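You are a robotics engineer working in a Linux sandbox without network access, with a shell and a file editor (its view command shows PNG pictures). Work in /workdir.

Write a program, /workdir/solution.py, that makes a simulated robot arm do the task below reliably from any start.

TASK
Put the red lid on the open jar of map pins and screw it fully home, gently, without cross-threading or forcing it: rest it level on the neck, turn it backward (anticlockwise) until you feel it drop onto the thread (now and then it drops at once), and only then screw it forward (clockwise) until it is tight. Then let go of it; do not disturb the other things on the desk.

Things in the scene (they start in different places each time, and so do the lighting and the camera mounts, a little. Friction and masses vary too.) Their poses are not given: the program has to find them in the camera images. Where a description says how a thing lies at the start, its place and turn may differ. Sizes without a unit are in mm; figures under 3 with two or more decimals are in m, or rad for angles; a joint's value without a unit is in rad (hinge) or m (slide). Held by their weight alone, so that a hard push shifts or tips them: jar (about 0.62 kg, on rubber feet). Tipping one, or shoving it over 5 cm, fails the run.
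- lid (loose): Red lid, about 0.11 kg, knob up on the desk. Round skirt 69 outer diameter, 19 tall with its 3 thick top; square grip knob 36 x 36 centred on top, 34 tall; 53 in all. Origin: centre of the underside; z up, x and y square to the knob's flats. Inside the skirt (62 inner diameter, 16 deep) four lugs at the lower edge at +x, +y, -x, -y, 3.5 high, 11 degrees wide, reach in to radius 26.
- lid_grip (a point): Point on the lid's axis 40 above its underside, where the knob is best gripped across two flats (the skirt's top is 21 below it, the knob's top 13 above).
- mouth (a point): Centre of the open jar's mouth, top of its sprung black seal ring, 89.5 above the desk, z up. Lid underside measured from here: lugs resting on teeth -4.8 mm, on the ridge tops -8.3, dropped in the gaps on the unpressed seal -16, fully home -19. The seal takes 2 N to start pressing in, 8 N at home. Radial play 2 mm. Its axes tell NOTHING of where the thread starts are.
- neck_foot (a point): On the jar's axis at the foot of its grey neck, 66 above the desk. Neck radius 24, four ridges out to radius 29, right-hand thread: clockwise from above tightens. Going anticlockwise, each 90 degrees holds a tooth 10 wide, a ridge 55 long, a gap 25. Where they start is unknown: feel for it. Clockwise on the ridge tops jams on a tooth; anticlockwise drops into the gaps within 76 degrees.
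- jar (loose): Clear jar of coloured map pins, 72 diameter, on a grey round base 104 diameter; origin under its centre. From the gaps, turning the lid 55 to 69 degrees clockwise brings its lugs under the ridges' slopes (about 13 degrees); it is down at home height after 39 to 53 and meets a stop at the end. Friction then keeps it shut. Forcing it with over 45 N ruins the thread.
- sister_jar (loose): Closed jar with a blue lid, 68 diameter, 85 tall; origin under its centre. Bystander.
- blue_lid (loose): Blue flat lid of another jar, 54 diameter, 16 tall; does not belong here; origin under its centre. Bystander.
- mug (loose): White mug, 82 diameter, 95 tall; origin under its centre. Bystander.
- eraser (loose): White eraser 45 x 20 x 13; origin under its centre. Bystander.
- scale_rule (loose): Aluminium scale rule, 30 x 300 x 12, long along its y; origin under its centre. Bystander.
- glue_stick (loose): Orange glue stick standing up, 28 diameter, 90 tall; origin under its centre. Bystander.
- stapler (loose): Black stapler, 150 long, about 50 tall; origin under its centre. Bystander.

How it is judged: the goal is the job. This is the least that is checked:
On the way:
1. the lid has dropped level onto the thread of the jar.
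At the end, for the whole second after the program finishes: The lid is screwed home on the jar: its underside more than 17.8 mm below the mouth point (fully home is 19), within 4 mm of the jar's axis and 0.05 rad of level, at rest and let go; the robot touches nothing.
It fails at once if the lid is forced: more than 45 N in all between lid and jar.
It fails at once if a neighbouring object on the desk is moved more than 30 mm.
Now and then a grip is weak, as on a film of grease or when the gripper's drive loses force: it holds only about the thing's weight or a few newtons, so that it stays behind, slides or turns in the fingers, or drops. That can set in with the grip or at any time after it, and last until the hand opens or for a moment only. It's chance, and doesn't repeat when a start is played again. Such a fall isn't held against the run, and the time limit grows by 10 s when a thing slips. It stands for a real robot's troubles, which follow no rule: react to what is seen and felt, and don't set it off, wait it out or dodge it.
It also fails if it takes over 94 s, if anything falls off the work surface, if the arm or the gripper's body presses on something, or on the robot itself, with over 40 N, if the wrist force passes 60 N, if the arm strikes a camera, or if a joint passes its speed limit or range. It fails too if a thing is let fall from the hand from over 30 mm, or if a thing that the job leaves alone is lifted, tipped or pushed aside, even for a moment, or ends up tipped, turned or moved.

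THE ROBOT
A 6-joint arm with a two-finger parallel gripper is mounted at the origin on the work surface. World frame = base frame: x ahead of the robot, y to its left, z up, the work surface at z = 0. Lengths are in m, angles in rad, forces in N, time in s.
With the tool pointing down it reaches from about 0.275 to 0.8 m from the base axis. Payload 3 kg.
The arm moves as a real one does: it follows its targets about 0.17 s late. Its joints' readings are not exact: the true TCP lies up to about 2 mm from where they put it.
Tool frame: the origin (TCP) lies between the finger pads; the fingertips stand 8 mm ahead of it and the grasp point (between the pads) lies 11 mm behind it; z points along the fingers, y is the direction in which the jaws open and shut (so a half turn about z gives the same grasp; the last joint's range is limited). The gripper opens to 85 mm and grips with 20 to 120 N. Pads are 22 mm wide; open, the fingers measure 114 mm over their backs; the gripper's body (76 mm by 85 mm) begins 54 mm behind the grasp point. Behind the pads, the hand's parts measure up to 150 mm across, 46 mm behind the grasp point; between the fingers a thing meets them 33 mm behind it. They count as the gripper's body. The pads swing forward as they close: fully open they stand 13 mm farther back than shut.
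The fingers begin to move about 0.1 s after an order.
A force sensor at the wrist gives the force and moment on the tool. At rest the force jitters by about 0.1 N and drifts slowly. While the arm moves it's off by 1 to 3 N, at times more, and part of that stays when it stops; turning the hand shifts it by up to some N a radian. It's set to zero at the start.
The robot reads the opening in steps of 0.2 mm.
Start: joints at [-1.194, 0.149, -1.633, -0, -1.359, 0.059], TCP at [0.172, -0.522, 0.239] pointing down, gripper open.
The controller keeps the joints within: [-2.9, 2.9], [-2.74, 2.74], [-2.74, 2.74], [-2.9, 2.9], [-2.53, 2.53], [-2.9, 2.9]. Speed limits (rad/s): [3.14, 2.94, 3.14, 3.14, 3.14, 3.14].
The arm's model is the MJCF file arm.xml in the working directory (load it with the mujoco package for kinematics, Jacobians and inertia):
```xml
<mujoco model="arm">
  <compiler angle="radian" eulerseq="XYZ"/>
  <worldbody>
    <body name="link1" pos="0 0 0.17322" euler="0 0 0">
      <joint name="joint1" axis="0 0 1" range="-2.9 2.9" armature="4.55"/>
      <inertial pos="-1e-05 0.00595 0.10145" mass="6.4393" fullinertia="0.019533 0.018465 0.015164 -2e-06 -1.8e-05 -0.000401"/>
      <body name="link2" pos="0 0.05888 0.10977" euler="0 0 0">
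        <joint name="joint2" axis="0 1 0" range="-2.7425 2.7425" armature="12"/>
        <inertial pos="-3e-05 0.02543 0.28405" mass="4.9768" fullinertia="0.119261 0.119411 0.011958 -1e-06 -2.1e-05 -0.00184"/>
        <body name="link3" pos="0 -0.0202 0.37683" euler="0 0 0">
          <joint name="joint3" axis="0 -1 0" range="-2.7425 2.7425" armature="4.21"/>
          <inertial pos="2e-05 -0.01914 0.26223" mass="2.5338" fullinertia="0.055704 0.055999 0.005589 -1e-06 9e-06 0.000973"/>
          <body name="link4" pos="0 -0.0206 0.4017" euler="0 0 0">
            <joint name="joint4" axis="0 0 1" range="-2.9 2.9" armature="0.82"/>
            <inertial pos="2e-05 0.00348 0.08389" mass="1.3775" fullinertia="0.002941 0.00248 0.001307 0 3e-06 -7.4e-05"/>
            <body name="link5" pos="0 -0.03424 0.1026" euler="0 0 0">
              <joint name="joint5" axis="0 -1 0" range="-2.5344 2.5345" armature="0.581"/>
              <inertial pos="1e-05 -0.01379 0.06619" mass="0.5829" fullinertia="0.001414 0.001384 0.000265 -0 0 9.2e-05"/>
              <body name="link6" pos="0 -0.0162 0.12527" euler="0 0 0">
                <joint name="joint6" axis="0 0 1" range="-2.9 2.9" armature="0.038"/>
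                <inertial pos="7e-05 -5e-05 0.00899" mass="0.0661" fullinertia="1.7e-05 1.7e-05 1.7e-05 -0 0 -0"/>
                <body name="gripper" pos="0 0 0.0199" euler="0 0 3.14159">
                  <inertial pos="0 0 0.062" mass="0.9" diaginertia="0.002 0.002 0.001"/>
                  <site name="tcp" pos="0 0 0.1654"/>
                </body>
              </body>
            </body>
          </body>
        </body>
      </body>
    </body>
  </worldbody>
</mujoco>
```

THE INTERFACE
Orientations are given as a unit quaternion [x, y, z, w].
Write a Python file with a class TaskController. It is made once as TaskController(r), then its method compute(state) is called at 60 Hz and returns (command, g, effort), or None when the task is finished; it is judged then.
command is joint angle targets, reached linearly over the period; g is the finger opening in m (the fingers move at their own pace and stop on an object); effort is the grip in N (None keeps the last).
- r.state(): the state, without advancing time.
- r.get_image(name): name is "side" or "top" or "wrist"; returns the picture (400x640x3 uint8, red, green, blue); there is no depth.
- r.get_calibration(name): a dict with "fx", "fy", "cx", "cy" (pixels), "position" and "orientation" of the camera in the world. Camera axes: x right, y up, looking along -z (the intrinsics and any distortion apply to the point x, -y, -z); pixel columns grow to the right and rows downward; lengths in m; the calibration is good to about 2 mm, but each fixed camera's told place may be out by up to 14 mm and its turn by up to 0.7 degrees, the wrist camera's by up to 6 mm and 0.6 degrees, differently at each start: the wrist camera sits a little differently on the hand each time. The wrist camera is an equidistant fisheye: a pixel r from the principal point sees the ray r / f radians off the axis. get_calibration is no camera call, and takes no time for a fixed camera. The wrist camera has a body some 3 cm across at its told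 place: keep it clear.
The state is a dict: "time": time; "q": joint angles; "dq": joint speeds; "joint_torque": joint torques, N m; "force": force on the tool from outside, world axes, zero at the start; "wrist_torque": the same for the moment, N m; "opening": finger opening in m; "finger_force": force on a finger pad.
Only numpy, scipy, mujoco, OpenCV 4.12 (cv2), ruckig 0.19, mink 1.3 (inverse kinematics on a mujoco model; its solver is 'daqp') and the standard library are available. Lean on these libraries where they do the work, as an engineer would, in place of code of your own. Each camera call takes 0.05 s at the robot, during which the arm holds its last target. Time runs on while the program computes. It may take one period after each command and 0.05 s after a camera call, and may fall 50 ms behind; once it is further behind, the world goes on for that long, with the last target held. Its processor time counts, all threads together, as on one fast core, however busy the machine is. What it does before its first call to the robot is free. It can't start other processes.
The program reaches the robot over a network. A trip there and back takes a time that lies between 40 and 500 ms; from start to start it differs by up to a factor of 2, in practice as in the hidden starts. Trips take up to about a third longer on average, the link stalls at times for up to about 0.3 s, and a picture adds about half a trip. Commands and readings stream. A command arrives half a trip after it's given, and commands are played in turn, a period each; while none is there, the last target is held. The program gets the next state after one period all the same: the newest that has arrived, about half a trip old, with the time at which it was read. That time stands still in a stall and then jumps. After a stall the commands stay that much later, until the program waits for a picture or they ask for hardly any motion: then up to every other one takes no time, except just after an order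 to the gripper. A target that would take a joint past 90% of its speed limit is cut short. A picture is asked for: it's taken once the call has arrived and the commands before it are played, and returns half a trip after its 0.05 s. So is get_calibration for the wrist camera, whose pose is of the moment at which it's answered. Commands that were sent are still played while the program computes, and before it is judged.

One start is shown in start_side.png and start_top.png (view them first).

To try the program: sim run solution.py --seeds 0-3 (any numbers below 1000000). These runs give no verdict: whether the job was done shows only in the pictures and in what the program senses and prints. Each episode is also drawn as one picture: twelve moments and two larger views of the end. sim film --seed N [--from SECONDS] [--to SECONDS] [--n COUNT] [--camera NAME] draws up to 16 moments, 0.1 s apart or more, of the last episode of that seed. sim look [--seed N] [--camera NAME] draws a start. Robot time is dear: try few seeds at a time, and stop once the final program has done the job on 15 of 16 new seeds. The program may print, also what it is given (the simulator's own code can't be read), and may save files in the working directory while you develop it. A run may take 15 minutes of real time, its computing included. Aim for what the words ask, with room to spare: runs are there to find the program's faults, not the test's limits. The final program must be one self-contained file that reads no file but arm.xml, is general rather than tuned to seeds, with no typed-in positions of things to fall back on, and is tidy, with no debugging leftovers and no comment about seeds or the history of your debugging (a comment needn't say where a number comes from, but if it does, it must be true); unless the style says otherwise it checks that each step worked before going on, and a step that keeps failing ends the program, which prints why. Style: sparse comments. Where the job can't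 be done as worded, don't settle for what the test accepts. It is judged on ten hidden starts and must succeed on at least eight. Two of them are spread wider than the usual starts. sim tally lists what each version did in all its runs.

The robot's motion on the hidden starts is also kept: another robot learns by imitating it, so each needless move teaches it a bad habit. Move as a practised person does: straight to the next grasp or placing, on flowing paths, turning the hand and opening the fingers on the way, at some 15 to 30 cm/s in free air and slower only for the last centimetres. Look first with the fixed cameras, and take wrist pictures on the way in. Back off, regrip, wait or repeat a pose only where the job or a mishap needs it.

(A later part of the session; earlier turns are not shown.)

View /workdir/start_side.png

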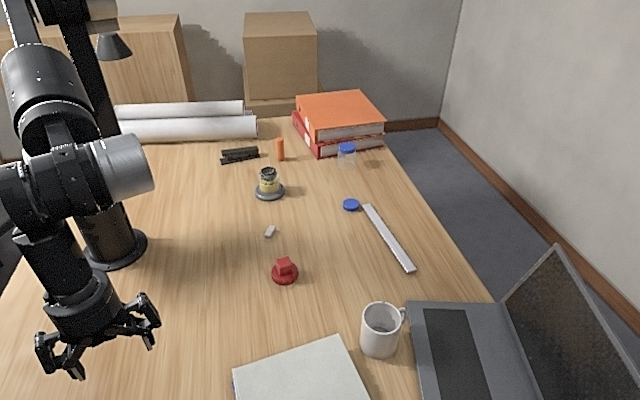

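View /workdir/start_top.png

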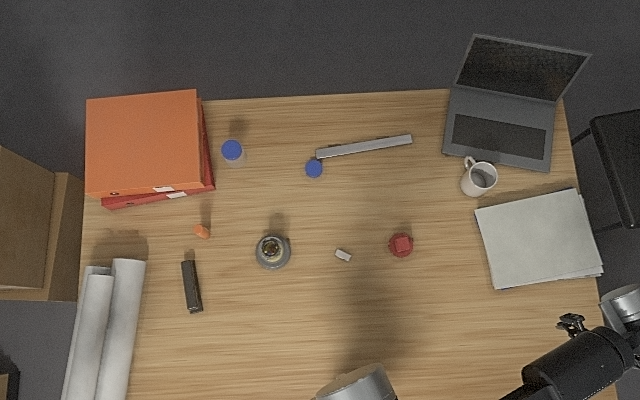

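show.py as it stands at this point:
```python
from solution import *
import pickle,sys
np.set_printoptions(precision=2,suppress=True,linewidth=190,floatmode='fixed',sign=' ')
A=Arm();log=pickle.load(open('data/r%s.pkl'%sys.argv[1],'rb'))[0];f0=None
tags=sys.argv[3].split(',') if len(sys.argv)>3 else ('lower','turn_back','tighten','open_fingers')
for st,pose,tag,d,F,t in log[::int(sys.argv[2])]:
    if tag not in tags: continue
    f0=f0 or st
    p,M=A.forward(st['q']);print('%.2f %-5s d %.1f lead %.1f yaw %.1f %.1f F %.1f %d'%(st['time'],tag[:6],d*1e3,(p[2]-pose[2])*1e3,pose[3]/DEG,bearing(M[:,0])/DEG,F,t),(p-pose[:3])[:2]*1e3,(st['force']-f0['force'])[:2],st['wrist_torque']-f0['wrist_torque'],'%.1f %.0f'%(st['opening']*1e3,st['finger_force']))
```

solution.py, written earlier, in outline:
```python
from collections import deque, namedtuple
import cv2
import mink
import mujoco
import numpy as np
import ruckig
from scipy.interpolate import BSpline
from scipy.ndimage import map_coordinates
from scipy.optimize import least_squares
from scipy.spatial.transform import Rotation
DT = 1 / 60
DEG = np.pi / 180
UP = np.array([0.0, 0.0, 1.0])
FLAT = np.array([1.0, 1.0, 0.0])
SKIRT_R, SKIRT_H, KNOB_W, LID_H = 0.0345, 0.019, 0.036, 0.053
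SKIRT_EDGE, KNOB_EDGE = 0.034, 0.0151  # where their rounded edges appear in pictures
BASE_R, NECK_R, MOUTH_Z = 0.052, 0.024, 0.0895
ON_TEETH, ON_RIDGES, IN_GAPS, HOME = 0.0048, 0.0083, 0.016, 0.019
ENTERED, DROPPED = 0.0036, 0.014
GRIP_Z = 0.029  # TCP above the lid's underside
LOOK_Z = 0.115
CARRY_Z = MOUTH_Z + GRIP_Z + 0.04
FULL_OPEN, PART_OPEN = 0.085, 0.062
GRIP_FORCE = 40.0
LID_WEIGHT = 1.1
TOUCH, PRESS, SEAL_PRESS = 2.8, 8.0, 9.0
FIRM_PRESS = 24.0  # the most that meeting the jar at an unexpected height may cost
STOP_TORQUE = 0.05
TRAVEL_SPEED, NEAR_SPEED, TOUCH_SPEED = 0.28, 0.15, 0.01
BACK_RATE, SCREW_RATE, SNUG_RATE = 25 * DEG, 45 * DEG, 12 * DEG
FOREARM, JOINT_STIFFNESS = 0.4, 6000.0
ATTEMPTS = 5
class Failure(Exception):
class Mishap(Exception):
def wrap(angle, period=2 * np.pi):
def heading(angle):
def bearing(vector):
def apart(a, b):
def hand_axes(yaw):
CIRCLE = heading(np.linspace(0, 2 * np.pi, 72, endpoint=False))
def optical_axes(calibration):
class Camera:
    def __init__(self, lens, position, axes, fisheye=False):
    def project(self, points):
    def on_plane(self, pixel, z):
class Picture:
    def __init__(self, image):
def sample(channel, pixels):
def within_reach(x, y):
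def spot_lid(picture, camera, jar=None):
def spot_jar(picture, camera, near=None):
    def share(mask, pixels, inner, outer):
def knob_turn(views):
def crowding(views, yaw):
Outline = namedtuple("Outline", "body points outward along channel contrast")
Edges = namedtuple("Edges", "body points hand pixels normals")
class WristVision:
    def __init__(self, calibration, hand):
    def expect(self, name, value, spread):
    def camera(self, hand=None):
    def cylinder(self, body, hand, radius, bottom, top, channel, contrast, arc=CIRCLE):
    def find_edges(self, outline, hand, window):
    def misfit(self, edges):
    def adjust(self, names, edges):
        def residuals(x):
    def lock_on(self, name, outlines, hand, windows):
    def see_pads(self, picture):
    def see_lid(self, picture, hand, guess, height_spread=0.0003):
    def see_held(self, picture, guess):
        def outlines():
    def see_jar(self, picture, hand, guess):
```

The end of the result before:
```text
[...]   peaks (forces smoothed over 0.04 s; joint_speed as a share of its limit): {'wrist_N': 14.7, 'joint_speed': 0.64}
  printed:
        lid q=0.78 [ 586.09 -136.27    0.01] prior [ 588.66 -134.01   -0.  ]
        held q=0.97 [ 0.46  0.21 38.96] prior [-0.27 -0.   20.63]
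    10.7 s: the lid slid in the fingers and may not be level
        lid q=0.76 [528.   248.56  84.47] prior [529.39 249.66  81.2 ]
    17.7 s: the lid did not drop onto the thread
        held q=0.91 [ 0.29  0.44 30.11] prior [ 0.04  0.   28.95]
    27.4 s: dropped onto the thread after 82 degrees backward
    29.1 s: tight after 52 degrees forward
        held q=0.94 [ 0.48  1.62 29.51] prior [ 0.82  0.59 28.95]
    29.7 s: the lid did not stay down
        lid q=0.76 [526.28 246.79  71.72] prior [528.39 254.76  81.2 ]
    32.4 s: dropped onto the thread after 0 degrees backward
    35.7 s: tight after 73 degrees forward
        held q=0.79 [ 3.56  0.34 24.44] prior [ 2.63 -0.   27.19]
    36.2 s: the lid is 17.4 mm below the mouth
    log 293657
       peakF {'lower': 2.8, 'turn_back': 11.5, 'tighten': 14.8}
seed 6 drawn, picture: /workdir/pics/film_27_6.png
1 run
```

```bash
cd /workdir; python show.py 293657 9 grasp,turn_back,tighten,let_go | cut -c1-140 | awk '$1>11'; echo; python show.py 274363 7 grasp,tighten | cut -c1-140| awk '$1>14'; echo; python show.py 258618 3 lower | cut -c1-140 | sed -n 20,32p
```

View /workdir/pics/film_24_3.png

```text
11.56 grasp d 4.8 lead 0.5 yaw 54.2 54.0 F 1.2 1 [ 0.02 -0.05] [-0.21 -0.33] [-0.04 -0.01 -0.01] 85.0 0
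11.71 grasp d 4.8 lead 6.2 yaw 55.0 54.0 F 1.1 1 [-0.48 -0.21] [-0.19 -0.31] [-0.03  0.01 -0.00] 80.5 0
11.87 grasp d 6.1 lead 8.9 yaw 55.0 54.4 F 1.2 1 [-0.20 -0.06] [ 0.20 -0.44] [-0.02 -0.01  0.00] 62.1 0
12.01 grasp d 11.8 lead 3.2 yaw 55.0 54.8 F 1.0 1 [-0.25 -0.08] [-0.18 -0.19] [-0.00 -0.02  0.01] 62.1 0
12.16 grasp d 15.0 lead -0.0 yaw 55.0 54.9 F 0.6 1 [-0.40 -0.16] [-0.06 -0.48] [-0.03 -0.01 -0.00] 62.1 0
12.22 grasp d 15.1 lead -0.1 yaw 55.0 55.0 F 0.7 1 [-0.26 -0.09] [-0.08 -0.53] [-0.02  0.01  0.01] 59.6 0
12.44 grasp d 15.0 lead -0.0 yaw 55.0 55.0 F 6.1 1 [-0.06  0.01] [ 0.14 -0.83] [-0.08 -0.05  0.02] 35.5 43
12.60 turn_b d 5.0 lead 0.7 yaw 57.9 55.0 F 5.3 1 [-0.09  0.01] [-0.42 -0.50] [-0.04  0.04  0.02] 35.5 43
12.77 turn_b d 5.1 lead 0.7 yaw 61.6 55.0 F 1.1 0 [-0.11 -0.00] [ 0.05 -0.76] [-0.04 -0.05 -0.01] 35.9 2
12.91 turn_b d 5.1 lead 0.7 yaw 65.4 56.0 F 0.9 0 [ 0.20  0.17] [ 0.05 -0.55] [-0.06 -0.02  0.01] 35.9 2
13.04 turn_b d 5.1 lead 0.7 yaw 69.1 58.6 F 0.0 0 [ 0.36  0.25] [ 0.17 -1.07] [-0.04 -0.02 -0.03] 35.9 2
13.20 turn_b d 5.1 lead 0.7 yaw 72.9 62.4 F 0.5 0 [ 0.35  0.26] [ 0.29 -0.53] [-0.02  0.03 -0.02] 35.9 2
13.36 turn_b d 5.1 lead 0.7 yaw 76.6 66.3 F 0.6 0 [ 0.36  0.26] [ 0.93 -1.63] [-0.09 -0.10 -0.03] 35.9 2
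13.51 turn_b d 5.1 lead 0.7 yaw 80.4 70.1 F 0.6 0 [ 0.35  0.26] [ 0.60 -1.15] [-0.08 -0.06 -0.01] 35.9 2
13.67 turn_b d 5.1 lead 0.7 yaw 84.1 74.0 F 0.8 0 [ 0.35  0.26] [ 0.81 -1.92] [-0.11 -0.07 -0.03] 35.9 2
13.80 turn_b d 5.1 lead 0.7 yaw 87.9 77.4 F 1.2 0 [ 0.35  0.25] [ 0.80 -2.14] [-0.09 -0.06 -0.04] 35.9 2
13.96 turn_b d 5.1 lead 0.7 yaw 91.6 81.3 F 0.3 0 [ 0.35  0.25] [ 1.07 -2.23] [-0.09 -0.08 -0.04] 35.9 2
14.11 turn_b d 5.1 lead 0.7 yaw 95.4 85.1 F 0.6 0 [ 0.34  0.26] [ 0.84 -2.18] [-0.08 -0.08 -0.03] 35.9 2
14.25 turn_b d 5.1 lead 0.7 yaw 99.1 88.6 F 0.6 0 [ 0.34  0.25] [ 1.48 -2.70] [-0.08 -0.08 -0.04] 35.9 2
14.41 turn_b d 5.1 lead 0.7 yaw 102.9 92.6 F 0.9 0 [ 0.34  0.26] [ 1.06 -2.36] [-0.10 -0.09 -0.03] 35.9 2
14.56 turn_b d 5.1 lead 0.7 yaw 106.6 96.3 F 0.8 0 [ 0.34  0.26] [ 1.76 -3.03] [-0.09 -0.07 -0.05] 35.9 2
14.59 turn_b d 5.1 lead 0.7 yaw 108.7 97.2 F 1.0 0 [ 0.33  0.26] [ 1.88 -2.70] [-0.09 -0.07 -0.04] 35.9 2
14.86 turn_b d 5.1 lead 0.7 yaw 109.9 103.8 F 1.1 0 [ 0.32  0.26] [ 1.62 -3.08] [-0.10  0.00 -0.05] 35.9 2
15.01 turn_b d 5.1 lead 0.7 yaw 113.7 106.3 F 0.8 0 [ 0.32  0.25] [ 2.36 -3.48] [-0.10 -0.04 -0.06] 35.9 2
15.16 turn_b d 5.2 lead 0.7 yaw 117.4 108.3 F 1.3 0 [ 0.30  0.24] [ 3.12 -2.99] [-0.09 -0.14 -0.06] 35.9 2
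15.32 turn_b d 5.9 lead 2.0 yaw 121.2 111.4 F 1.0 0 [ 0.12  0.14] [ 3.33 -3.57] [-0.11 -0.15 -0.05] 35.9 2
15.47 turn_b d 5.9 lead 2.0 yaw 124.9 114.9 F 0.6 0 [ 0.11  0.13] [ 3.12 -3.48] [-0.11 -0.13 -0.04] 35.9 2
15.60 turn_b d 6.8 lead 0.9 yaw 128.7 118.2 F 4.1 1 [ 0.09  0.12] [ 4.72 -3.18] [ 0.06 -0.31 -0.06] 35.3 47
15.77 turn_b d 8.5 lead 0.7 yaw 130.4 122.4 F -0.4 0 [-0.48 -0.18] [ 3.82 -3.85] [-0.11 -0.11 -0.02] 35.3 46
15.92 turn_b d 8.7 lead 0.7 yaw 130.4 126.1 F -0.5 0 [-0.61 -0.25] [ 4.05 -3.59] [-0.12 -0.13 -0.02] 35.3 46
16.05 turn_b d 8.8 lead 0.7 yaw 130.4 129.0 F 0.3 0 [-0.50 -0.21] [ 2.42 -4.91] [-0.42  0.21 -0.07] 35.3 46
16.21 turn_b d 9.4 lead 1.1 yaw 130.4 130.2 F 0.8 0 [-0.28 -0.08] [ 2.65 -4.89] [-0.34  0.20 -0.09] 35.3 47
16.37 turn_b d 10.1 lead 2.0 yaw 130.4 130.4 F 0.9 0 [-0.43 -0.15] [ 2.41 -4.56] [-0.30  0.25 -0.08] 35.3 47
16.51 turn_b d 10.8 lead 0.7 yaw 131.2 130.4 F 3.2 1 [-0.06  0.03] [ 1.55 -5.50] [-0.58  0.43 -0.13] 35.3 47
16.67 turn_b d 11.9 lead 0.7 yaw 134.9 130.6 F 4.8 1 [-0.10  0.00] [ 1.83 -5.50] [-0.60  0.41 -0.12] 35.3 47
16.80 turn_b d 11.9 lead 0.7 yaw 138.7 132.3 F 4.7 1 [-0.05  0.03] [ 2.87 -4.88] [-0.39  0.10 -0.21] 35.3 47
16.95 turn_b d 11.9 lead 0.7 yaw 142.4 135.6 F 5.3 1 [ 0.53  0.35] [ 3.94 -4.07] [-0.27 -0.02 -0.22] 35.3 47
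17.05 turn_b d 11.9 lead 0.7 yaw 146.2 138.0 F 4.7 1 [ 0.69  0.43] [ 4.61 -4.08] [-0.23 -0.13 -0.22] 35.3 47
17.27 turn_b d 11.9 lead 0.7 yaw 149.9 142.6 F 4.6 1 [ 0.78  0.48] [ 4.92 -3.27] [-0.18 -0.17 -0.20] 35.3 47
17.40 turn_b d 11.9 lead 0.7 yaw 153.7 144.2 F 4.7 1 [ 0.77  0.47] [ 5.37 -3.08] [-0.17 -0.21 -0.21] 35.3 47
17.56 turn_b d 11.9 lead 0.7 yaw 157.4 147.5 F 4.5 1 [ 0.77  0.48] [ 5.74 -3.36] [-0.18 -0.20 -0.19] 35.3 47
24.18 turn_b d 11.7 lead 0.7 yaw 67.2 65.2 F 4.0 1 [ 0.11  0.06] [-0.23 -1.19] [-0.13  0.16 -0.02] 35.3 47
24.33 turn_b d 12.2 lead 0.7 yaw 71.0 65.5 F 5.1 1 [ 0.04  0.13] [-1.28 -0.69] [-0.02  0.39 -0.05] 35.3 47
24.48 turn_b d 12.2 lead 0.7 yaw 74.7 68.0 F 4.9 1 [-0.01  0.17] [-1.88 -1.04] [-0.06  0.50 -0.08] 35.3 47
24.64 turn_b d 12.2 lead 0.7 yaw 78.5 71.6 F 5.3 1 [-0.06  0.22] [-1.69 -0.77] [-0.11  0.48 -0.08] 35.3 47
24.78 turn_b d 12.2 lead 0.7 yaw 82.2 75.0 F 5.2 1 [ 0.08  0.33] [-0.58 -2.22] [-0.24  0.17 -0.25] 35.3 47
24.93 turn_b d 12.2 lead 0.7 yaw 86.0 78.7 F 5.3 1 [ 0.20  0.47] [ 1.06 -2.36] [-0.20  0.01 -0.25] 35.3 47
25.08 turn_b d 12.2 lead 0.7 yaw 89.7 82.5 F 5.3 1 [ 0.18  0.52] [ 1.42 -1.82] [-0.20 -0.03 -0.23] 35.3 47
25.22 turn_b d 12.2 lead 0.7 yaw 93.5 85.8 F 5.4 1 [ 0.13  0.56] [ 1.26 -2.04] [-0.19 -0.03 -0.25] 35.3 47
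25.38 turn_b d 12.2 lead 0.7 yaw 97.2 90.0 F 5.4 1 [ 0.08  0.59] [ 1.88 -2.44] [-0.19 -0.05 -0.23] 35.3 47
25.54 turn_b d 12.2 lead 0.7 yaw 101.0 93.9 F 4.9 1 [ 0.01  0.63] [ 2.33 -2.65] [-0.17 -0.05 -0.22] 35.3 47
25.68 turn_b d 12.2 lead 0.7 yaw 104.7 97.5 F 5.1 1 [-0.04  0.65] [ 1.81 -2.97] [-0.20 -0.07 -0.26] 35.3 47
25.83 turn_b d 12.2 lead 0.7 yaw 108.5 101.2 F 5.4 1 [-0.10  0.67] [ 2.80 -3.13] [-0.22 -0.09 -0.26] 35.3 47
25.98 turn_b d 12.2 lead 0.7 yaw 112.2 105.0 F 5.5 1 [-0.17  0.69] [ 2.30 -3.40] [-0.22 -0.09 -0.25] 35.3 47
26.14 turn_b d 12.2 lead 0.7 yaw 116.0 108.9 F 5.4 1 [-0.23  0.70] [ 2.63 -3.55] [-0.22 -0.07 -0.26] 35.3 47
26.28 turn_b d 12.7 lead 0.7 yaw 119.7 111.5 F 8.2 1 [-0.41  0.65] [ 3.25 -3.62] [-0.18 -0.17 -0.31] 35.3 47
26.43 turn_b d 12.8 lead 0.7 yaw 123.5 114.7 F 8.1 1 [-0.50  0.64] [ 3.19 -2.95] [-0.20 -0.14 -0.30] 35.3 47
26.58 turn_b d 13.0 lead 0.7 yaw 127.2 118.4 F 8.9 1 [-0.63  0.60] [ 3.97 -3.16] [-0.20 -0.19 -0.31] 35.3 48
26.74 turn_b d 13.2 lead 0.7 yaw 131.0 122.3 F 9.5 1 [-0.74  0.57] [ 4.20 -3.46] [-0.22 -0.20 -0.31] 35.3 48
26.88 turn_b d 13.4 lead 0.7 yaw 134.7 125.6 F 10.0 1 [-0.71  0.62] [ 3.46 -3.85] [-0.29 -0.06 -0.31] 35.3 48
27.03 turn_b d 13.6 lead 0.7 yaw 138.5 129.6 F 10.0 1 [-0.63  0.68] [ 3.81 -4.09] [-0.27 -0.17 -0.35] 35.3 48
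27.17 turn_b d 13.7 lead 0.7 yaw 142.2 132.9 F 10.4 1 [-0.63  0.69] [ 4.88 -3.63] [-0.26 -0.20 -0.34] 35.3 48
27.32 turn_b d 13.9 lead 0.7 yaw 146.0 136.9 F 11.3 1 [-0.64  0.70] [ 4.39 -3.78] [-0.25 -0.23 -0.33] 35.3 48
27.48 tighte d 14.1 lead 0.9 yaw 145.1 140.8 F 11.0 1 [-0.58  0.73] [ 5.29 -3.66] [-0.24 -0.26 -0.33] 35.3 48
27.64 tighte d 14.3 lead 0.7 yaw 138.5 144.7 F 13.0 1 [-0.41  0.79] [ 5.31 -3.55] [-0.26 -0.23 -0.34] 35.3 48
27.78 tighte d 14.4 lead 0.6 yaw 131.7 144.8 F 13.9 1 [-0.22  0.87] [ 5.07 -3.21] [-0.14 -0.37 -0.04] 35.3 48
27.93 tighte d 14.4 lead 0.6 yaw 125.0 139.9 F 11.4 1 [ 0.49  1.20] [ 7.47 -2.21] [ 0.11 -0.80  0.08] 35.3 48
28.07 tighte d 14.4 lead 0.6 yaw 118.2 133.9 F 11.3 1 [ 0.78  1.27] [ 7.80 -1.76] [ 0.06 -0.94  0.08] 35.3 48
28.23 tighte d 14.3 lead 0.7 yaw 111.5 126.9 F 10.6 1 [ 1.02  1.12] [ 6.48 -1.13] [ 0.21 -0.80  0.07] 35.3 48
28.38 tighte d 14.3 lead 0.7 yaw 104.7 120.2 F 9.8 1 [ 1.21  0.93] [ 7.11 -3.07] [-0.08 -0.85  0.05] 35.3 48
28.52 tighte d 14.3 lead 0.7 yaw 98.3 114.2 F 9.0 1 [ 1.32  0.85] [ 6.04 -3.15] [-0.22 -0.81  0.06] 35.3 48
28.68 tighte d 14.4 lead 0.7 yaw 95.8 107.1 F 4.4 1 [ 1.28  0.78] [ 4.21 -3.63] [-0.55 -0.51  0.12] 35.3 47
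28.83 tighte d 14.4 lead 0.9 yaw 93.5 100.3 F 4.5 1 [ 1.31  0.75] [ 4.06 -3.73] [-0.63 -0.44  0.11] 35.3 47
28.99 tighte d 14.5 lead 1.0 yaw 91.6 95.9 F 7.8 1 [ 1.21  0.66] [ 4.23 -3.00] [-0.56 -0.62  0.15] 35.3 47
29.14 let_go d 14.6 lead 0.9 yaw 92.0 93.5 F 8.8 1 [ 1.14  0.62] [ 3.95 -3.62] [-0.75 -0.50  0.16] 35.3 48
30.27 grasp d 15.7 lead -0.2 yaw 91.9 92.0 F 0.9 1 [ 0.03  0.08] [ 1.65 -2.74] [-0.09 -0.06 -0.04] 85.0 0
30.43 grasp d 15.6 lead -0.1 yaw 88.7 92.0 F 0.8 1 [-0.02  0.07] [ 1.73 -2.49] [-0.10 -0.05 -0.04] 83.6 0
30.57 grasp d 15.7 lead -0.1 yaw 79.6 91.4 F 0.9 1 [-0.17  0.04] [ 1.39 -2.54] [-0.09 -0.06 -0.05] 64.6 0
30.73 grasp d 16.4 lead -0.7 yaw 68.9 86.6 F 0.3 1 [-0.55 -0.11] [ 1.68 -2.02] [-0.09 -0.08 -0.03] 62.1 0
30.84 grasp d 16.7 lead -0.9 yaw 58.2 80.4 F 0.4 1 [-0.79 -0.19] [ 1.46 -2.05] [-0.08 -0.05 -0.03] 62.1 0
31.03 grasp d 17.0 lead -1.1 yaw 47.4 68.5 F 0.9 1 [-1.05 -0.27] [ 0.73 -1.31] [-0.05 -0.04 -0.02] 62.1 0
31.18 grasp d 17.2 lead -1.2 yaw 36.7 61.4 F 0.6 1 [-1.27 -0.34] [ 0.26 -0.95] [-0.04 -0.02  0.00] 62.1 0
31.33 grasp d 17.4 lead -1.3 yaw 25.9 51.7 F 0.8 1 [-1.52 -0.41] [-0.28  0.63] [-0.00 -0.01  0.02] 62.1 0
31.47 grasp d 17.7 lead -1.5 yaw 15.2 42.4 F 1.0 1 [-1.76 -0.50] [-0.42  0.41] [ 0.01 -0.01  0.02] 62.1 0
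31.63 grasp d 18.1 lead -1.6 yaw 6.8 30.5 F 0.5 1 [-2.00 -0.57] [-0.58  1.42] [ 0.06 -0.01  0.06] 62.1 0
31.78 grasp d 18.4 lead -0.7 yaw 5.0 19.8 F 0.8 1 [-2.12 -0.63] [-0.28  1.90] [ 0.06 -0.02  0.10] 62.1 0
31.94 grasp d 18.7 lead -1.0 yaw 5.0 10.3 F 1.1 1 [-2.21 -0.69] [-0.03  3.22] [ 0.08 -0.03  0.11] 62.1 0
32.08 grasp d 19.3 lead -1.5 yaw 5.0 6.5 F 1.7 1 [-2.35 -0.76] [ 0.93  3.35] [ 0.07 -0.04  0.12] 62.1 0
32.24 grasp d 19.6 lead -1.8 yaw 5.0 5.3 F 1.3 1 [-2.44 -0.81] [ 0.80  3.20] [ 0.07 -0.04  0.13] 42.7 0
32.38 tighte d 17.8 lead -1.4 yaw 4.8 5.1 F 4.7 1 [-2.42 -0.83] [ 0.16  2.35] [-0.08  0.04  0.17] 35.7 43
32.53 tighte d 17.4 lead -0.7 yaw -0.1 5.1 F -0.4 1 [-1.98 -0.79] [-1.21  2.53] [-0.13  0.34  0.13] 35.7 43
32.68 tighte d 17.2 lead -0.3 yaw -6.8 4.5 F -5.1 1 [-1.41 -0.32] [ 0.85  3.05] [-0.05  0.01  0.15] 35.7 42
32.84 tighte d 16.9 lead 0.3 yaw -13.6 0.2 F -5.8 1 [-0.90 -0.31] [ 0.98  4.38] [ 0.05 -0.02  0.15] 35.7 42
32.98 tighte d 16.9 lead 0.6 yaw -20.3 -5.3 F -6.2 1 [-0.85 -0.53] [ 1.33  3.99] [ 0.07 -0.05  0.17] 35.7 42
33.13 tighte d 17.4 lead 0.5 yaw -27.1 -12.3 F -2.0 1 [-0.77 -0.71] [ 1.77  4.33] [ 0.06  0.04  0.25] 35.7 42
33.28 tighte d 17.4 lead 0.7 yaw -33.8 -19.0 F -1.0 1 [-0.67 -0.83] [ 1.87  4.54] [ 0.14  0.04  0.28] 35.7 42
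33.44 tighte d 17.5 lead 0.9 yaw -40.6 -26.2 F -0.3 1 [-0.56 -0.91] [ 2.14  4.41] [ 0.16  0.09  0.32] 35.7 42
33.59 tighte d 17.7 lead 1.1 yaw -45.4 -32.9 F 0.5 1 [-0.15 -0.78] [ 2.37  4.84] [ 0.21  0.02  0.36] 35.7 42
33.74 tighte d 17.9 lead 1.2 yaw -47.6 -39.6 F 0.9 1 [ 0.10 -0.67] [ 3.34  5.50] [ 0.28 -0.01  0.36] 35.7 42
33.88 tighte d 18.1 lead 1.2 yaw -49.5 -44.5 F 1.3 1 [ 0.29 -0.59] [ 4.13  5.12] [ 0.30 -0.04  0.39] 35.7 42
34.02 tighte d 18.4 lead 1.2 yaw -51.3 -47.6 F 1.7 1 [ 0.40 -0.54] [ 4.12  5.77] [ 0.36 -0.03  0.40] 35.7 42
34.18 tighte d 18.7 lead 1.2 yaw -53.1 -49.9 F 3.3 1 [ 0.48 -0.51] [ 4.09  5.67] [ 0.35 -0.02  0.38] 35.7 42
34.34 tighte d 19.0 lead 1.1 yaw -54.9 -51.9 F 6.2 1 [ 0.53 -0.52] [ 4.02  5.23] [ 0.23  0.01  0.32] 35.7 43
34.48 tighte d 19.2 lead 1.0 yaw -56.7 -53.6 F 7.7 1 [ 0.58 -0.50] [ 3.91  5.24] [ 0.21  0.02  0.33] 35.7 43
34.63 tighte d 19.3 lead 0.9 yaw -58.5 -55.3 F 7.8 1 [ 0.62 -0.49] [ 4.20  5.23] [ 0.21  0.00  0.34] 35.7 43
34.77 tighte d 19.3 lead 1.0 yaw -60.3 -56.9 F 8.1 1 [ 0.64 -0.48] [ 3.92  4.73] [ 0.19  0.02  0.36] 35.7 43
34.92 tighte d 19.3 lead 1.0 yaw -62.1 -58.8 F 8.1 1 [ 0.68 -0.46] [ 4.12  5.05] [ 0.20 -0.02  0.35] 35.7 43
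35.08 tighte d 19.4 lead 1.0 yaw -63.9 -60.5 F 8.6 1 [ 0.69 -0.45] [ 4.64  4.97] [ 0.20 -0.03  0.36] 35.7 43
35.24 tighte d 19.4 lead 1.0 yaw -65.7 -62.5 F 8.3 1 [ 0.72 -0.43] [ 5.02  5.22] [ 0.20 -0.04  0.34] 35.7 43
35.39 tighte d 19.4 lead 1.0 yaw -67.5 -64.3 F 8.2 1 [ 0.72 -0.42] [ 5.04  5.13] [ 0.24 -0.05  0.35] 35.7 43
35.53 tighte d 19.4 lead 1.0 yaw -69.3 -66.0 F 8.1 1 [ 0.73 -0.41] [ 4.95  4.92] [ 0.22 -0.06  0.34] 35.7 43
35.68 let_go d 19.5 lead 1.0 yaw -69.8 -67.8 F 8.6 1 [ 0.76 -0.34] [ 4.11  5.93] [ 0.47  0.17  0.48] 35.7 42
36.30 let_go d 20.2 lead -0.4 yaw -69.8 -69.9 F 1.0 1 [ 0.69 -0.42] [ 5.61  5.15] [ 0.14 -0.18  0.27] 62.1 0
36.40 let_go d 20.2 lead -9.8 yaw -69.8 -69.9 F 1.0 1 [ 0.68 -0.42] [ 5.79  5.13] [ 0.14 -0.17  0.27] 62.1 0
36.61 let_go d 20.2 lead -30.5 yaw -69.8 -69.9 F 1.0 1 [ 0.68 -0.42] [ 5.68  5.02] [ 0.15 -0.19  0.27] 62.1 0
36.77 let_go d 20.2 lead -50.8 yaw -69.8 -69.9 F 1.0 1 [ 0.68 -0.42] [ 5.83  5.08] [ 0.13 -0.18  0.27] 62.1 0
36.92 let_go d 16.4 lead -55.4 yaw -69.8 -69.9 F -0.3 1 [-1.52 -1.62] [ 5.30  5.20] [ 0.13 -0.16  0.26] 62.1 0

14.10 tighte d 17.7 lead 1.6 yaw -25.7 -22.1 F 5.8 1 [ 0.05 -0.11] [-1.55  1.54] [-0.02  0.36 -0.01] 35.7 40
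14.21 tighte d 18.5 lead 0.8 yaw -30.9 -22.5 F 7.8 1 [ 0.11 -0.08] [-1.46  1.51] [-0.05  0.28  0.03] 35.7 41
14.33 tighte d 18.7 lead 0.7 yaw -36.2 -25.5 F 8.1 1 [ 0.49 -0.09] [-0.38  1.35] [-0.11  0.16  0.04] 35.7 41
14.46 tighte d 18.7 lead 0.7 yaw -41.4 -30.1 F 8.2 1 [ 0.67 -0.07] [-0.18  0.79] [-0.12  0.10  0.05] 35.7 41
14.57 tighte d 18.7 lead 0.7 yaw -46.7 -34.7 F 8.2 1 [ 0.73 -0.03] [-0.48  1.03] [-0.13  0.10  0.05] 35.7 41
14.69 tighte d 18.7 lead 0.7 yaw -51.9 -40.3 F 8.6 1 [ 0.76  0.00] [ 0.07  0.23] [-0.09  0.09  0.06] 35.7 41
14.79 tighte d 18.8 lead 0.7 yaw -57.2 -44.7 F 8.5 1 [ 0.79  0.04] [-0.70  0.07] [-0.08  0.08  0.07] 35.7 41
15.56 grasp d 19.7 lead -0.8 yaw -58.6 -58.6 F 1.4 1 [ 0.07  0.15] [-0.14  0.15] [ 0.01 -0.01 -0.01] 85.0 0
15.68 grasp d 19.7 lead -0.8 yaw -56.7 -58.6 F 1.4 1 [-0.01  0.06] [ 0.04  0.25] [ 0.00 -0.01 -0.01] 85.0 0
15.79 grasp d 19.7 lead -1.0 yaw -52.2 -58.4 F 1.5 1 [-0.19 -0.16] [-0.32  0.28] [-0.01 -0.00 -0.03] 70.4 0
15.91 grasp d 19.7 lead -1.1 yaw -47.7 -56.4 F 1.5 1 [-0.38 -0.39] [ 0.03  0.68] [-0.01 -0.01 -0.01] 62.1 0
16.02 grasp d 19.7 lead -1.7 yaw -46.0 -52.8 F 1.4 1 [-0.45 -0.47] [ 0.07  0.11] [-0.02  0.00 -0.04] 62.1 0
16.12 grasp d 19.7 lead -1.9 yaw -46.0 -49.4 F 1.0 1 [-0.45 -0.47] [-0.15  0.31] [ 0.01 -0.01 -0.01] 62.1 0
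16.26 grasp d 19.7 lead -1.9 yaw -46.0 -47.0 F 0.9 1 [-0.49 -0.46] [ 0.32  0.13] [ 0.00 -0.01 -0.01] 62.1 0
16.38 grasp d 19.7 lead -1.9 yaw -46.0 -46.4 F 0.7 1 [-1.31 -0.36] [ 0.14  0.31] [ 0.01 -0.00 -0.02] 50.1 0
16.48 grasp d 19.6 lead -1.8 yaw -46.0 -46.2 F 1.6 1 [-1.38 -0.35] [ 0.50  0.59] [ 0.11 -0.09  0.00] 35.5 44
16.60 tighte d 17.5 lead -1.8 yaw -46.5 -46.1 F 3.4 1 [-1.38 -0.35] [ 0.56  0.84] [ 0.09 -0.10 -0.04] 35.5 44
16.72 tighte d 17.5 lead -1.6 yaw -50.3 -46.1 F 3.3 1 [-1.44 -0.38] [ 1.23  0.71] [ 0.09 -0.22 -0.04] 35.5 44
16.79 tighte d 17.4 lead -1.3 yaw -55.6 -46.2 F 3.0 1 [-1.61 -0.41] [ 0.86  0.08] [ 0.02 -0.20  0.00] 35.5 44
16.95 tighte d 17.2 lead -0.9 yaw -60.8 -49.5 F 1.3 1 [-1.65 -0.45] [ 0.18 -0.04] [ 0.06 -0.06  0.05] 35.5 44
17.07 tighte d 17.2 lead -0.7 yaw -66.1 -51.4 F -2.6 1 [-1.71 -0.48] [ 0.15  0.64] [ 0.08 -0.07  0.06] 35.5 44
17.19 tighte d 17.2 lead -0.4 yaw -70.9 -55.0 F -2.5 1 [-1.78 -0.50] [-0.43  0.22] [ 0.11 -0.07  0.04] 35.5 44
17.31 tighte d 17.2 lead -0.2 yaw -72.4 -59.7 F -2.3 1 [-1.80 -0.50] [-0.28  0.59] [ 0.14 -0.09  0.05] 35.5 44
17.42 tighte d 17.2 lead 0.0 yaw -74.0 -64.4 F -2.6 1 [-1.81 -0.50] [-0.15  0.39] [ 0.16 -0.10  0.04] 35.5 44
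17.54 tighte d 17.2 lead 0.3 yaw -75.5 -69.1 F -2.6 1 [-1.83 -0.51] [-0.13  0.51] [ 0.15 -0.12  0.02] 35.5 43
17.65 tighte d 17.2 lead 0.5 yaw -77.0 -72.1 F -2.3 1 [-1.85 -0.51] [-0.07  0.01] [ 0.17 -0.12  0.05] 35.5 43
17.77 tighte d 17.2 lead 0.7 yaw -78.4 -74.7 F -2.7 1 [-1.87 -0.52] [-0.50 -0.03] [ 0.18 -0.12  0.04] 35.5 43
17.88 tighte d 17.2 lead 1.0 yaw -79.8 -76.4 F -2.4 1 [-1.89 -0.52] [-0.46  0.18] [ 0.21 -0.10  0.05] 35.5 44
18.00 tighte d 17.2 lead 1.2 yaw -81.2 -78.0 F -2.3 1 [-1.91 -0.52] [-0.32  0.17] [ 0.22 -0.09  0.04] 35.5 44
18.12 tighte d 17.2 lead 1.4 yaw -82.6 -79.5 F -1.8 1 [-1.22 -0.61] [-1.19  0.72] [ 0.29  0.10  0.05] 35.5 44
18.24 tighte d 17.2 lead 1.6 yaw -84.0 -80.9 F -1.6 1 [-0.69 -0.70] [-0.77  0.27] [ 0.19  0.13  0.06] 35.5 44
18.35 tighte d 17.5 lead 1.6 yaw -85.4 -82.3 F 1.1 1 [-0.17 -0.78] [-1.86 -0.43] [ 0.10  0.31  0.06] 35.5 44
18.46 tighte d 17.8 lead 1.5 yaw -86.8 -83.6 F 4.1 1 [ 0.22 -0.84] [-2.11 -0.38] [ 0.11  0.31  0.05] 35.5 44
18.59 tighte d 18.2 lead 1.3 yaw -88.2 -85.2 F 4.5 1 [ 0.46 -0.88] [-1.78 -0.47] [ 0.07  0.21  0.04] 35.5 44
18.70 tighte d 18.5 lead 1.1 yaw -89.6 -86.5 F 5.7 1 [ 0.56 -0.89] [-1.29 -1.09] [ 0.08  0.16  0.06] 35.5 44
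18.82 tighte d 18.7 lead 1.0 yaw -91.0 -88.0 F 6.0 1 [ 0.63 -0.87] [-1.13 -1.34] [-0.07  0.14  0.04] 35.5 44
18.94 tighte d 18.9 lead 1.0 yaw -92.4 -89.3 F 6.0 1 [ 0.74 -0.42] [-1.33 -2.02] [-0.21  0.15  0.05] 35.5 44
18.97 tighte d 18.9 lead 1.0 yaw -93.8 -89.6 F 6.1 1 [ 0.75 -0.35] [-1.40 -1.67] [-0.19  0.14  0.04] 35.5 44
19.17 tighte d 19.1 lead 1.0 yaw -95.2 -91.7 F 6.4 1 [ 0.84 -0.13] [-1.47 -1.19] [-0.02  0.09  0.06] 35.5 45
19.29 tighte d 19.1 lead 1.0 yaw -96.6 -92.4 F 6.7 1 [ 0.85 -0.09] [-1.12 -1.28] [ 0.00  0.10  0.06] 35.5 45
19.41 tighte d 19.2 lead 1.1 yaw -98.0 -93.4 F 6.4 1 [ 0.88 -0.06] [-1.18 -1.28] [ 0.06  0.07  0.05] 35.5 45
19.52 tighte d 19.2 lead 1.1 yaw -99.4 -94.6 F 6.3 1 [ 0.89 -0.05] [-1.13 -1.25] [ 0.05  0.06  0.08] 35.5 45
19.64 tighte d 19.3 lead 1.1 yaw -100.8 -96.1 F 6.4 1 [ 0.91 -0.05] [-1.39 -1.38] [ 0.05  0.06  0.06] 35.5 45

9.07 lower d -28.9 lead 15.5 yaw -64.0 -64.2 F 0.4 0 [ 1.19  2.50] [-0.41 -0.74] [-0.06  0.05  0.03] 35.9 39
9.12 lower d -25.7 lead 14.5 yaw -64.0 -64.2 F 0.8 0 [ 0.71  1.02] [-0.32 -0.89] [-0.04  0.04  0.02] 35.9 39
9.18 lower d -22.3 lead 12.8 yaw -64.0 -64.1 F 0.6 0 [ 0.33  0.27] [-0.94 -0.35] [-0.03  0.06  0.02] 35.9 39
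9.22 lower d -19.5 lead 11.7 yaw -64.0 -64.1 F 0.5 0 [ 0.17  0.08] [ 0.11 -0.66] [-0.02  0.05  0.02] 35.9 39
9.28 lower d -17.0 lead 10.6 yaw -64.0 -64.1 F 0.1 0 [ 0.11  0.07] [-0.26 -0.87] [-0.02  0.05  0.02] 35.9 39
9.32 lower d -14.6 lead 9.4 yaw -64.0 -64.0 F 0.3 0 [ 0.08  0.07] [-0.45 -0.43] [-0.02  0.04  0.02] 36.5 18
9.38 lower d -12.4 lead 8.4 yaw -64.0 -64.0 F 0.4 0 [ 0.05  0.07] [-0.41 -0.38] [-0.02  0.03  0.02] 36.5 14
9.42 lower d -10.8 lead 7.7 yaw -64.0 -64.0 F 0.2 0 [ 0.02  0.07] [-0.65 -0.09] [-0.01  0.05  0.01] 36.5 14
9.47 lower d -8.7 lead 6.5 yaw -64.0 -64.0 F 0.5 0 [-0.01  0.07] [-0.03 -0.42] [-0.03  0.04  0.01] 36.5 14
9.53 lower d -7.2 lead 5.7 yaw -64.0 -64.0 F 0.3 0 [-0.01  0.07] [-0.23 -0.56] [-0.02  0.02  0.01] 36.5 14
9.57 lower d -5.8 lead 5.0 yaw -64.0 -64.0 F 0.4 0 [-0.01  0.08] [-0.26 -0.85] [-0.03  0.03  0.02] 35.9 42
9.62 lower d -4.7 lead 4.4 yaw -64.0 -64.0 F 0.3 0 [ 0.00  0.07] [-0.13 -0.71] [-0.02  0.03  0.02] 35.9 42
9.67 lower d -3.8 lead 3.9 yaw -64.0 -64.0 F 0.1 0 [ 0.01  0.07] [ 0.12 -0.32] [-0.03  0.04  0.01] 35.9 42
```

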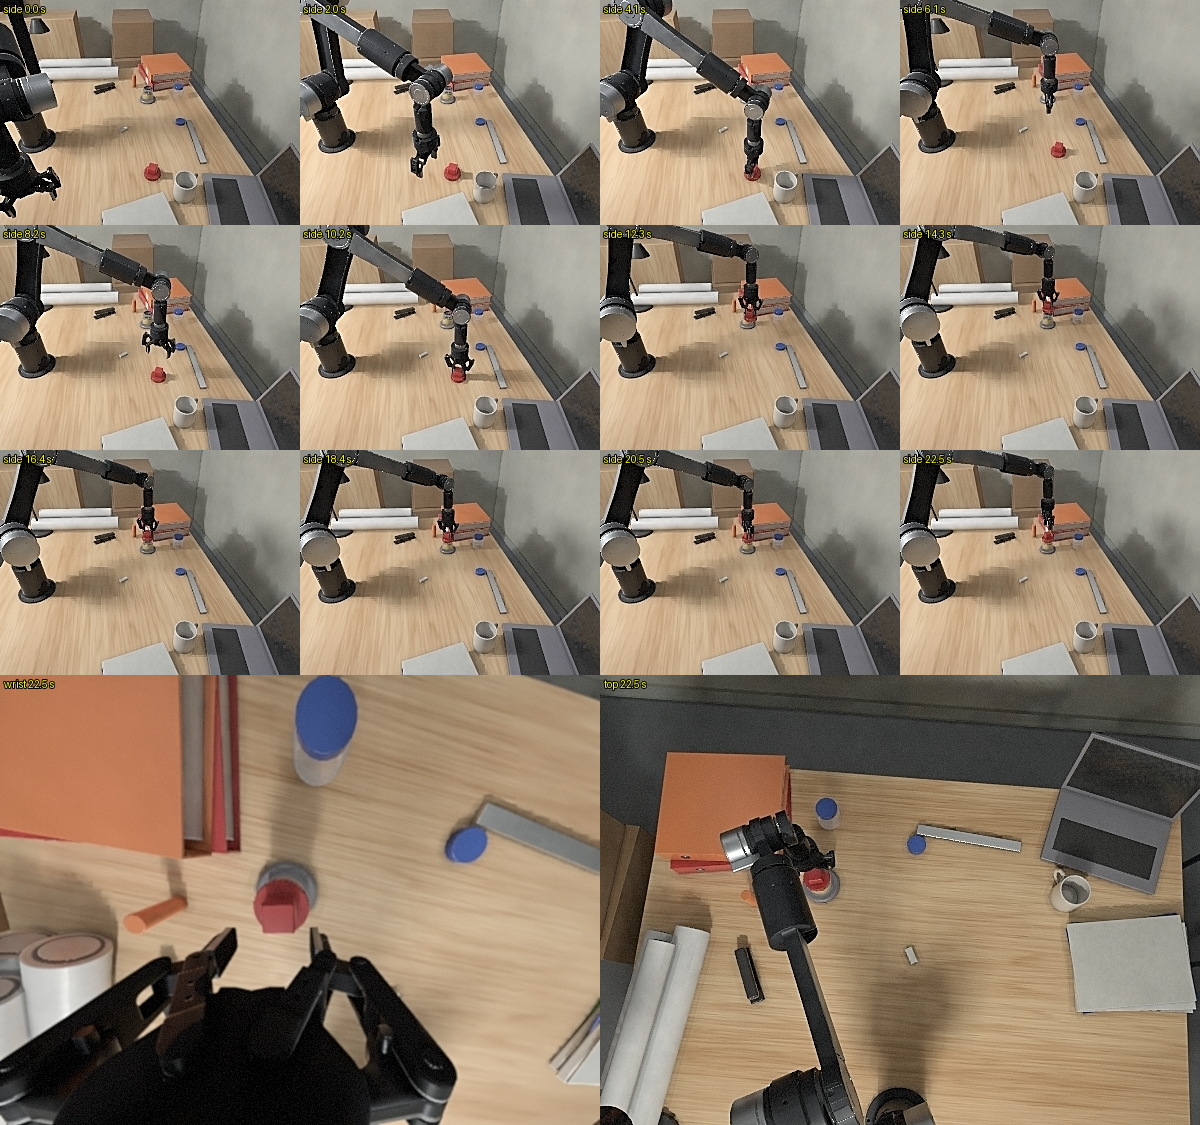

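```bash
cd /workdir; cat > t9.py <<'E'
from solution import *
import pickle,sys,glob
np.set_printoptions(precision=1,suppress=True,linewidth=190)
A=Arm()
for f in sorted(glob.glob('data/r*.pkl')):
    log,P,cal=pickle.load(open(f,'rb'));P=[p for p in P if p[0]=='wrist']
    W=WristVision(cal['wrist'],A.forward(log[0][0]['q']));W.see_pads(Picture(P[0][1]))
    h=A.forward(P[-1][2]['q']);p=Picture(P[-1][1]);o=[]
    for dz in(0,.004):
        l=W.see_lid(p,h,h[0]-UP*(.029-dz),.01);o.append(None if l is None else round(float(MOUTH_Z-l[2])*1e3,1))
    print(f,o,round(log[-60][3]*1e3,1))
    if '293657' in f: cv2.imwrite('pics/z.png',np.hstack([cv2.resize(P[i][1][150:370,170:390,::-1],None,fx=2.2,fy=2.2,interpolation=cv2.INTER_CUBIC) for i in(1,3,4,6)]))
E
python t9.py
```

View /workdir/pics/z.png

```text
data/r250706.pkl [19.9, 19.9] 19.1
data/r255921.pkl [19.9, 19.8] 18.8
data/r258618.pkl [19.8, 19.7] 19.2
data/r270028.pkl [20.6, 20.5] 19.1
data/r274363.pkl [20.5, 20.5] 19.6
data/r283321.pkl [20.0, 20.0] 19.1
data/r286462.pkl [20.1, 20.1] 18.7
data/r293657.pkl [19.6, 19.6] 19.5
```

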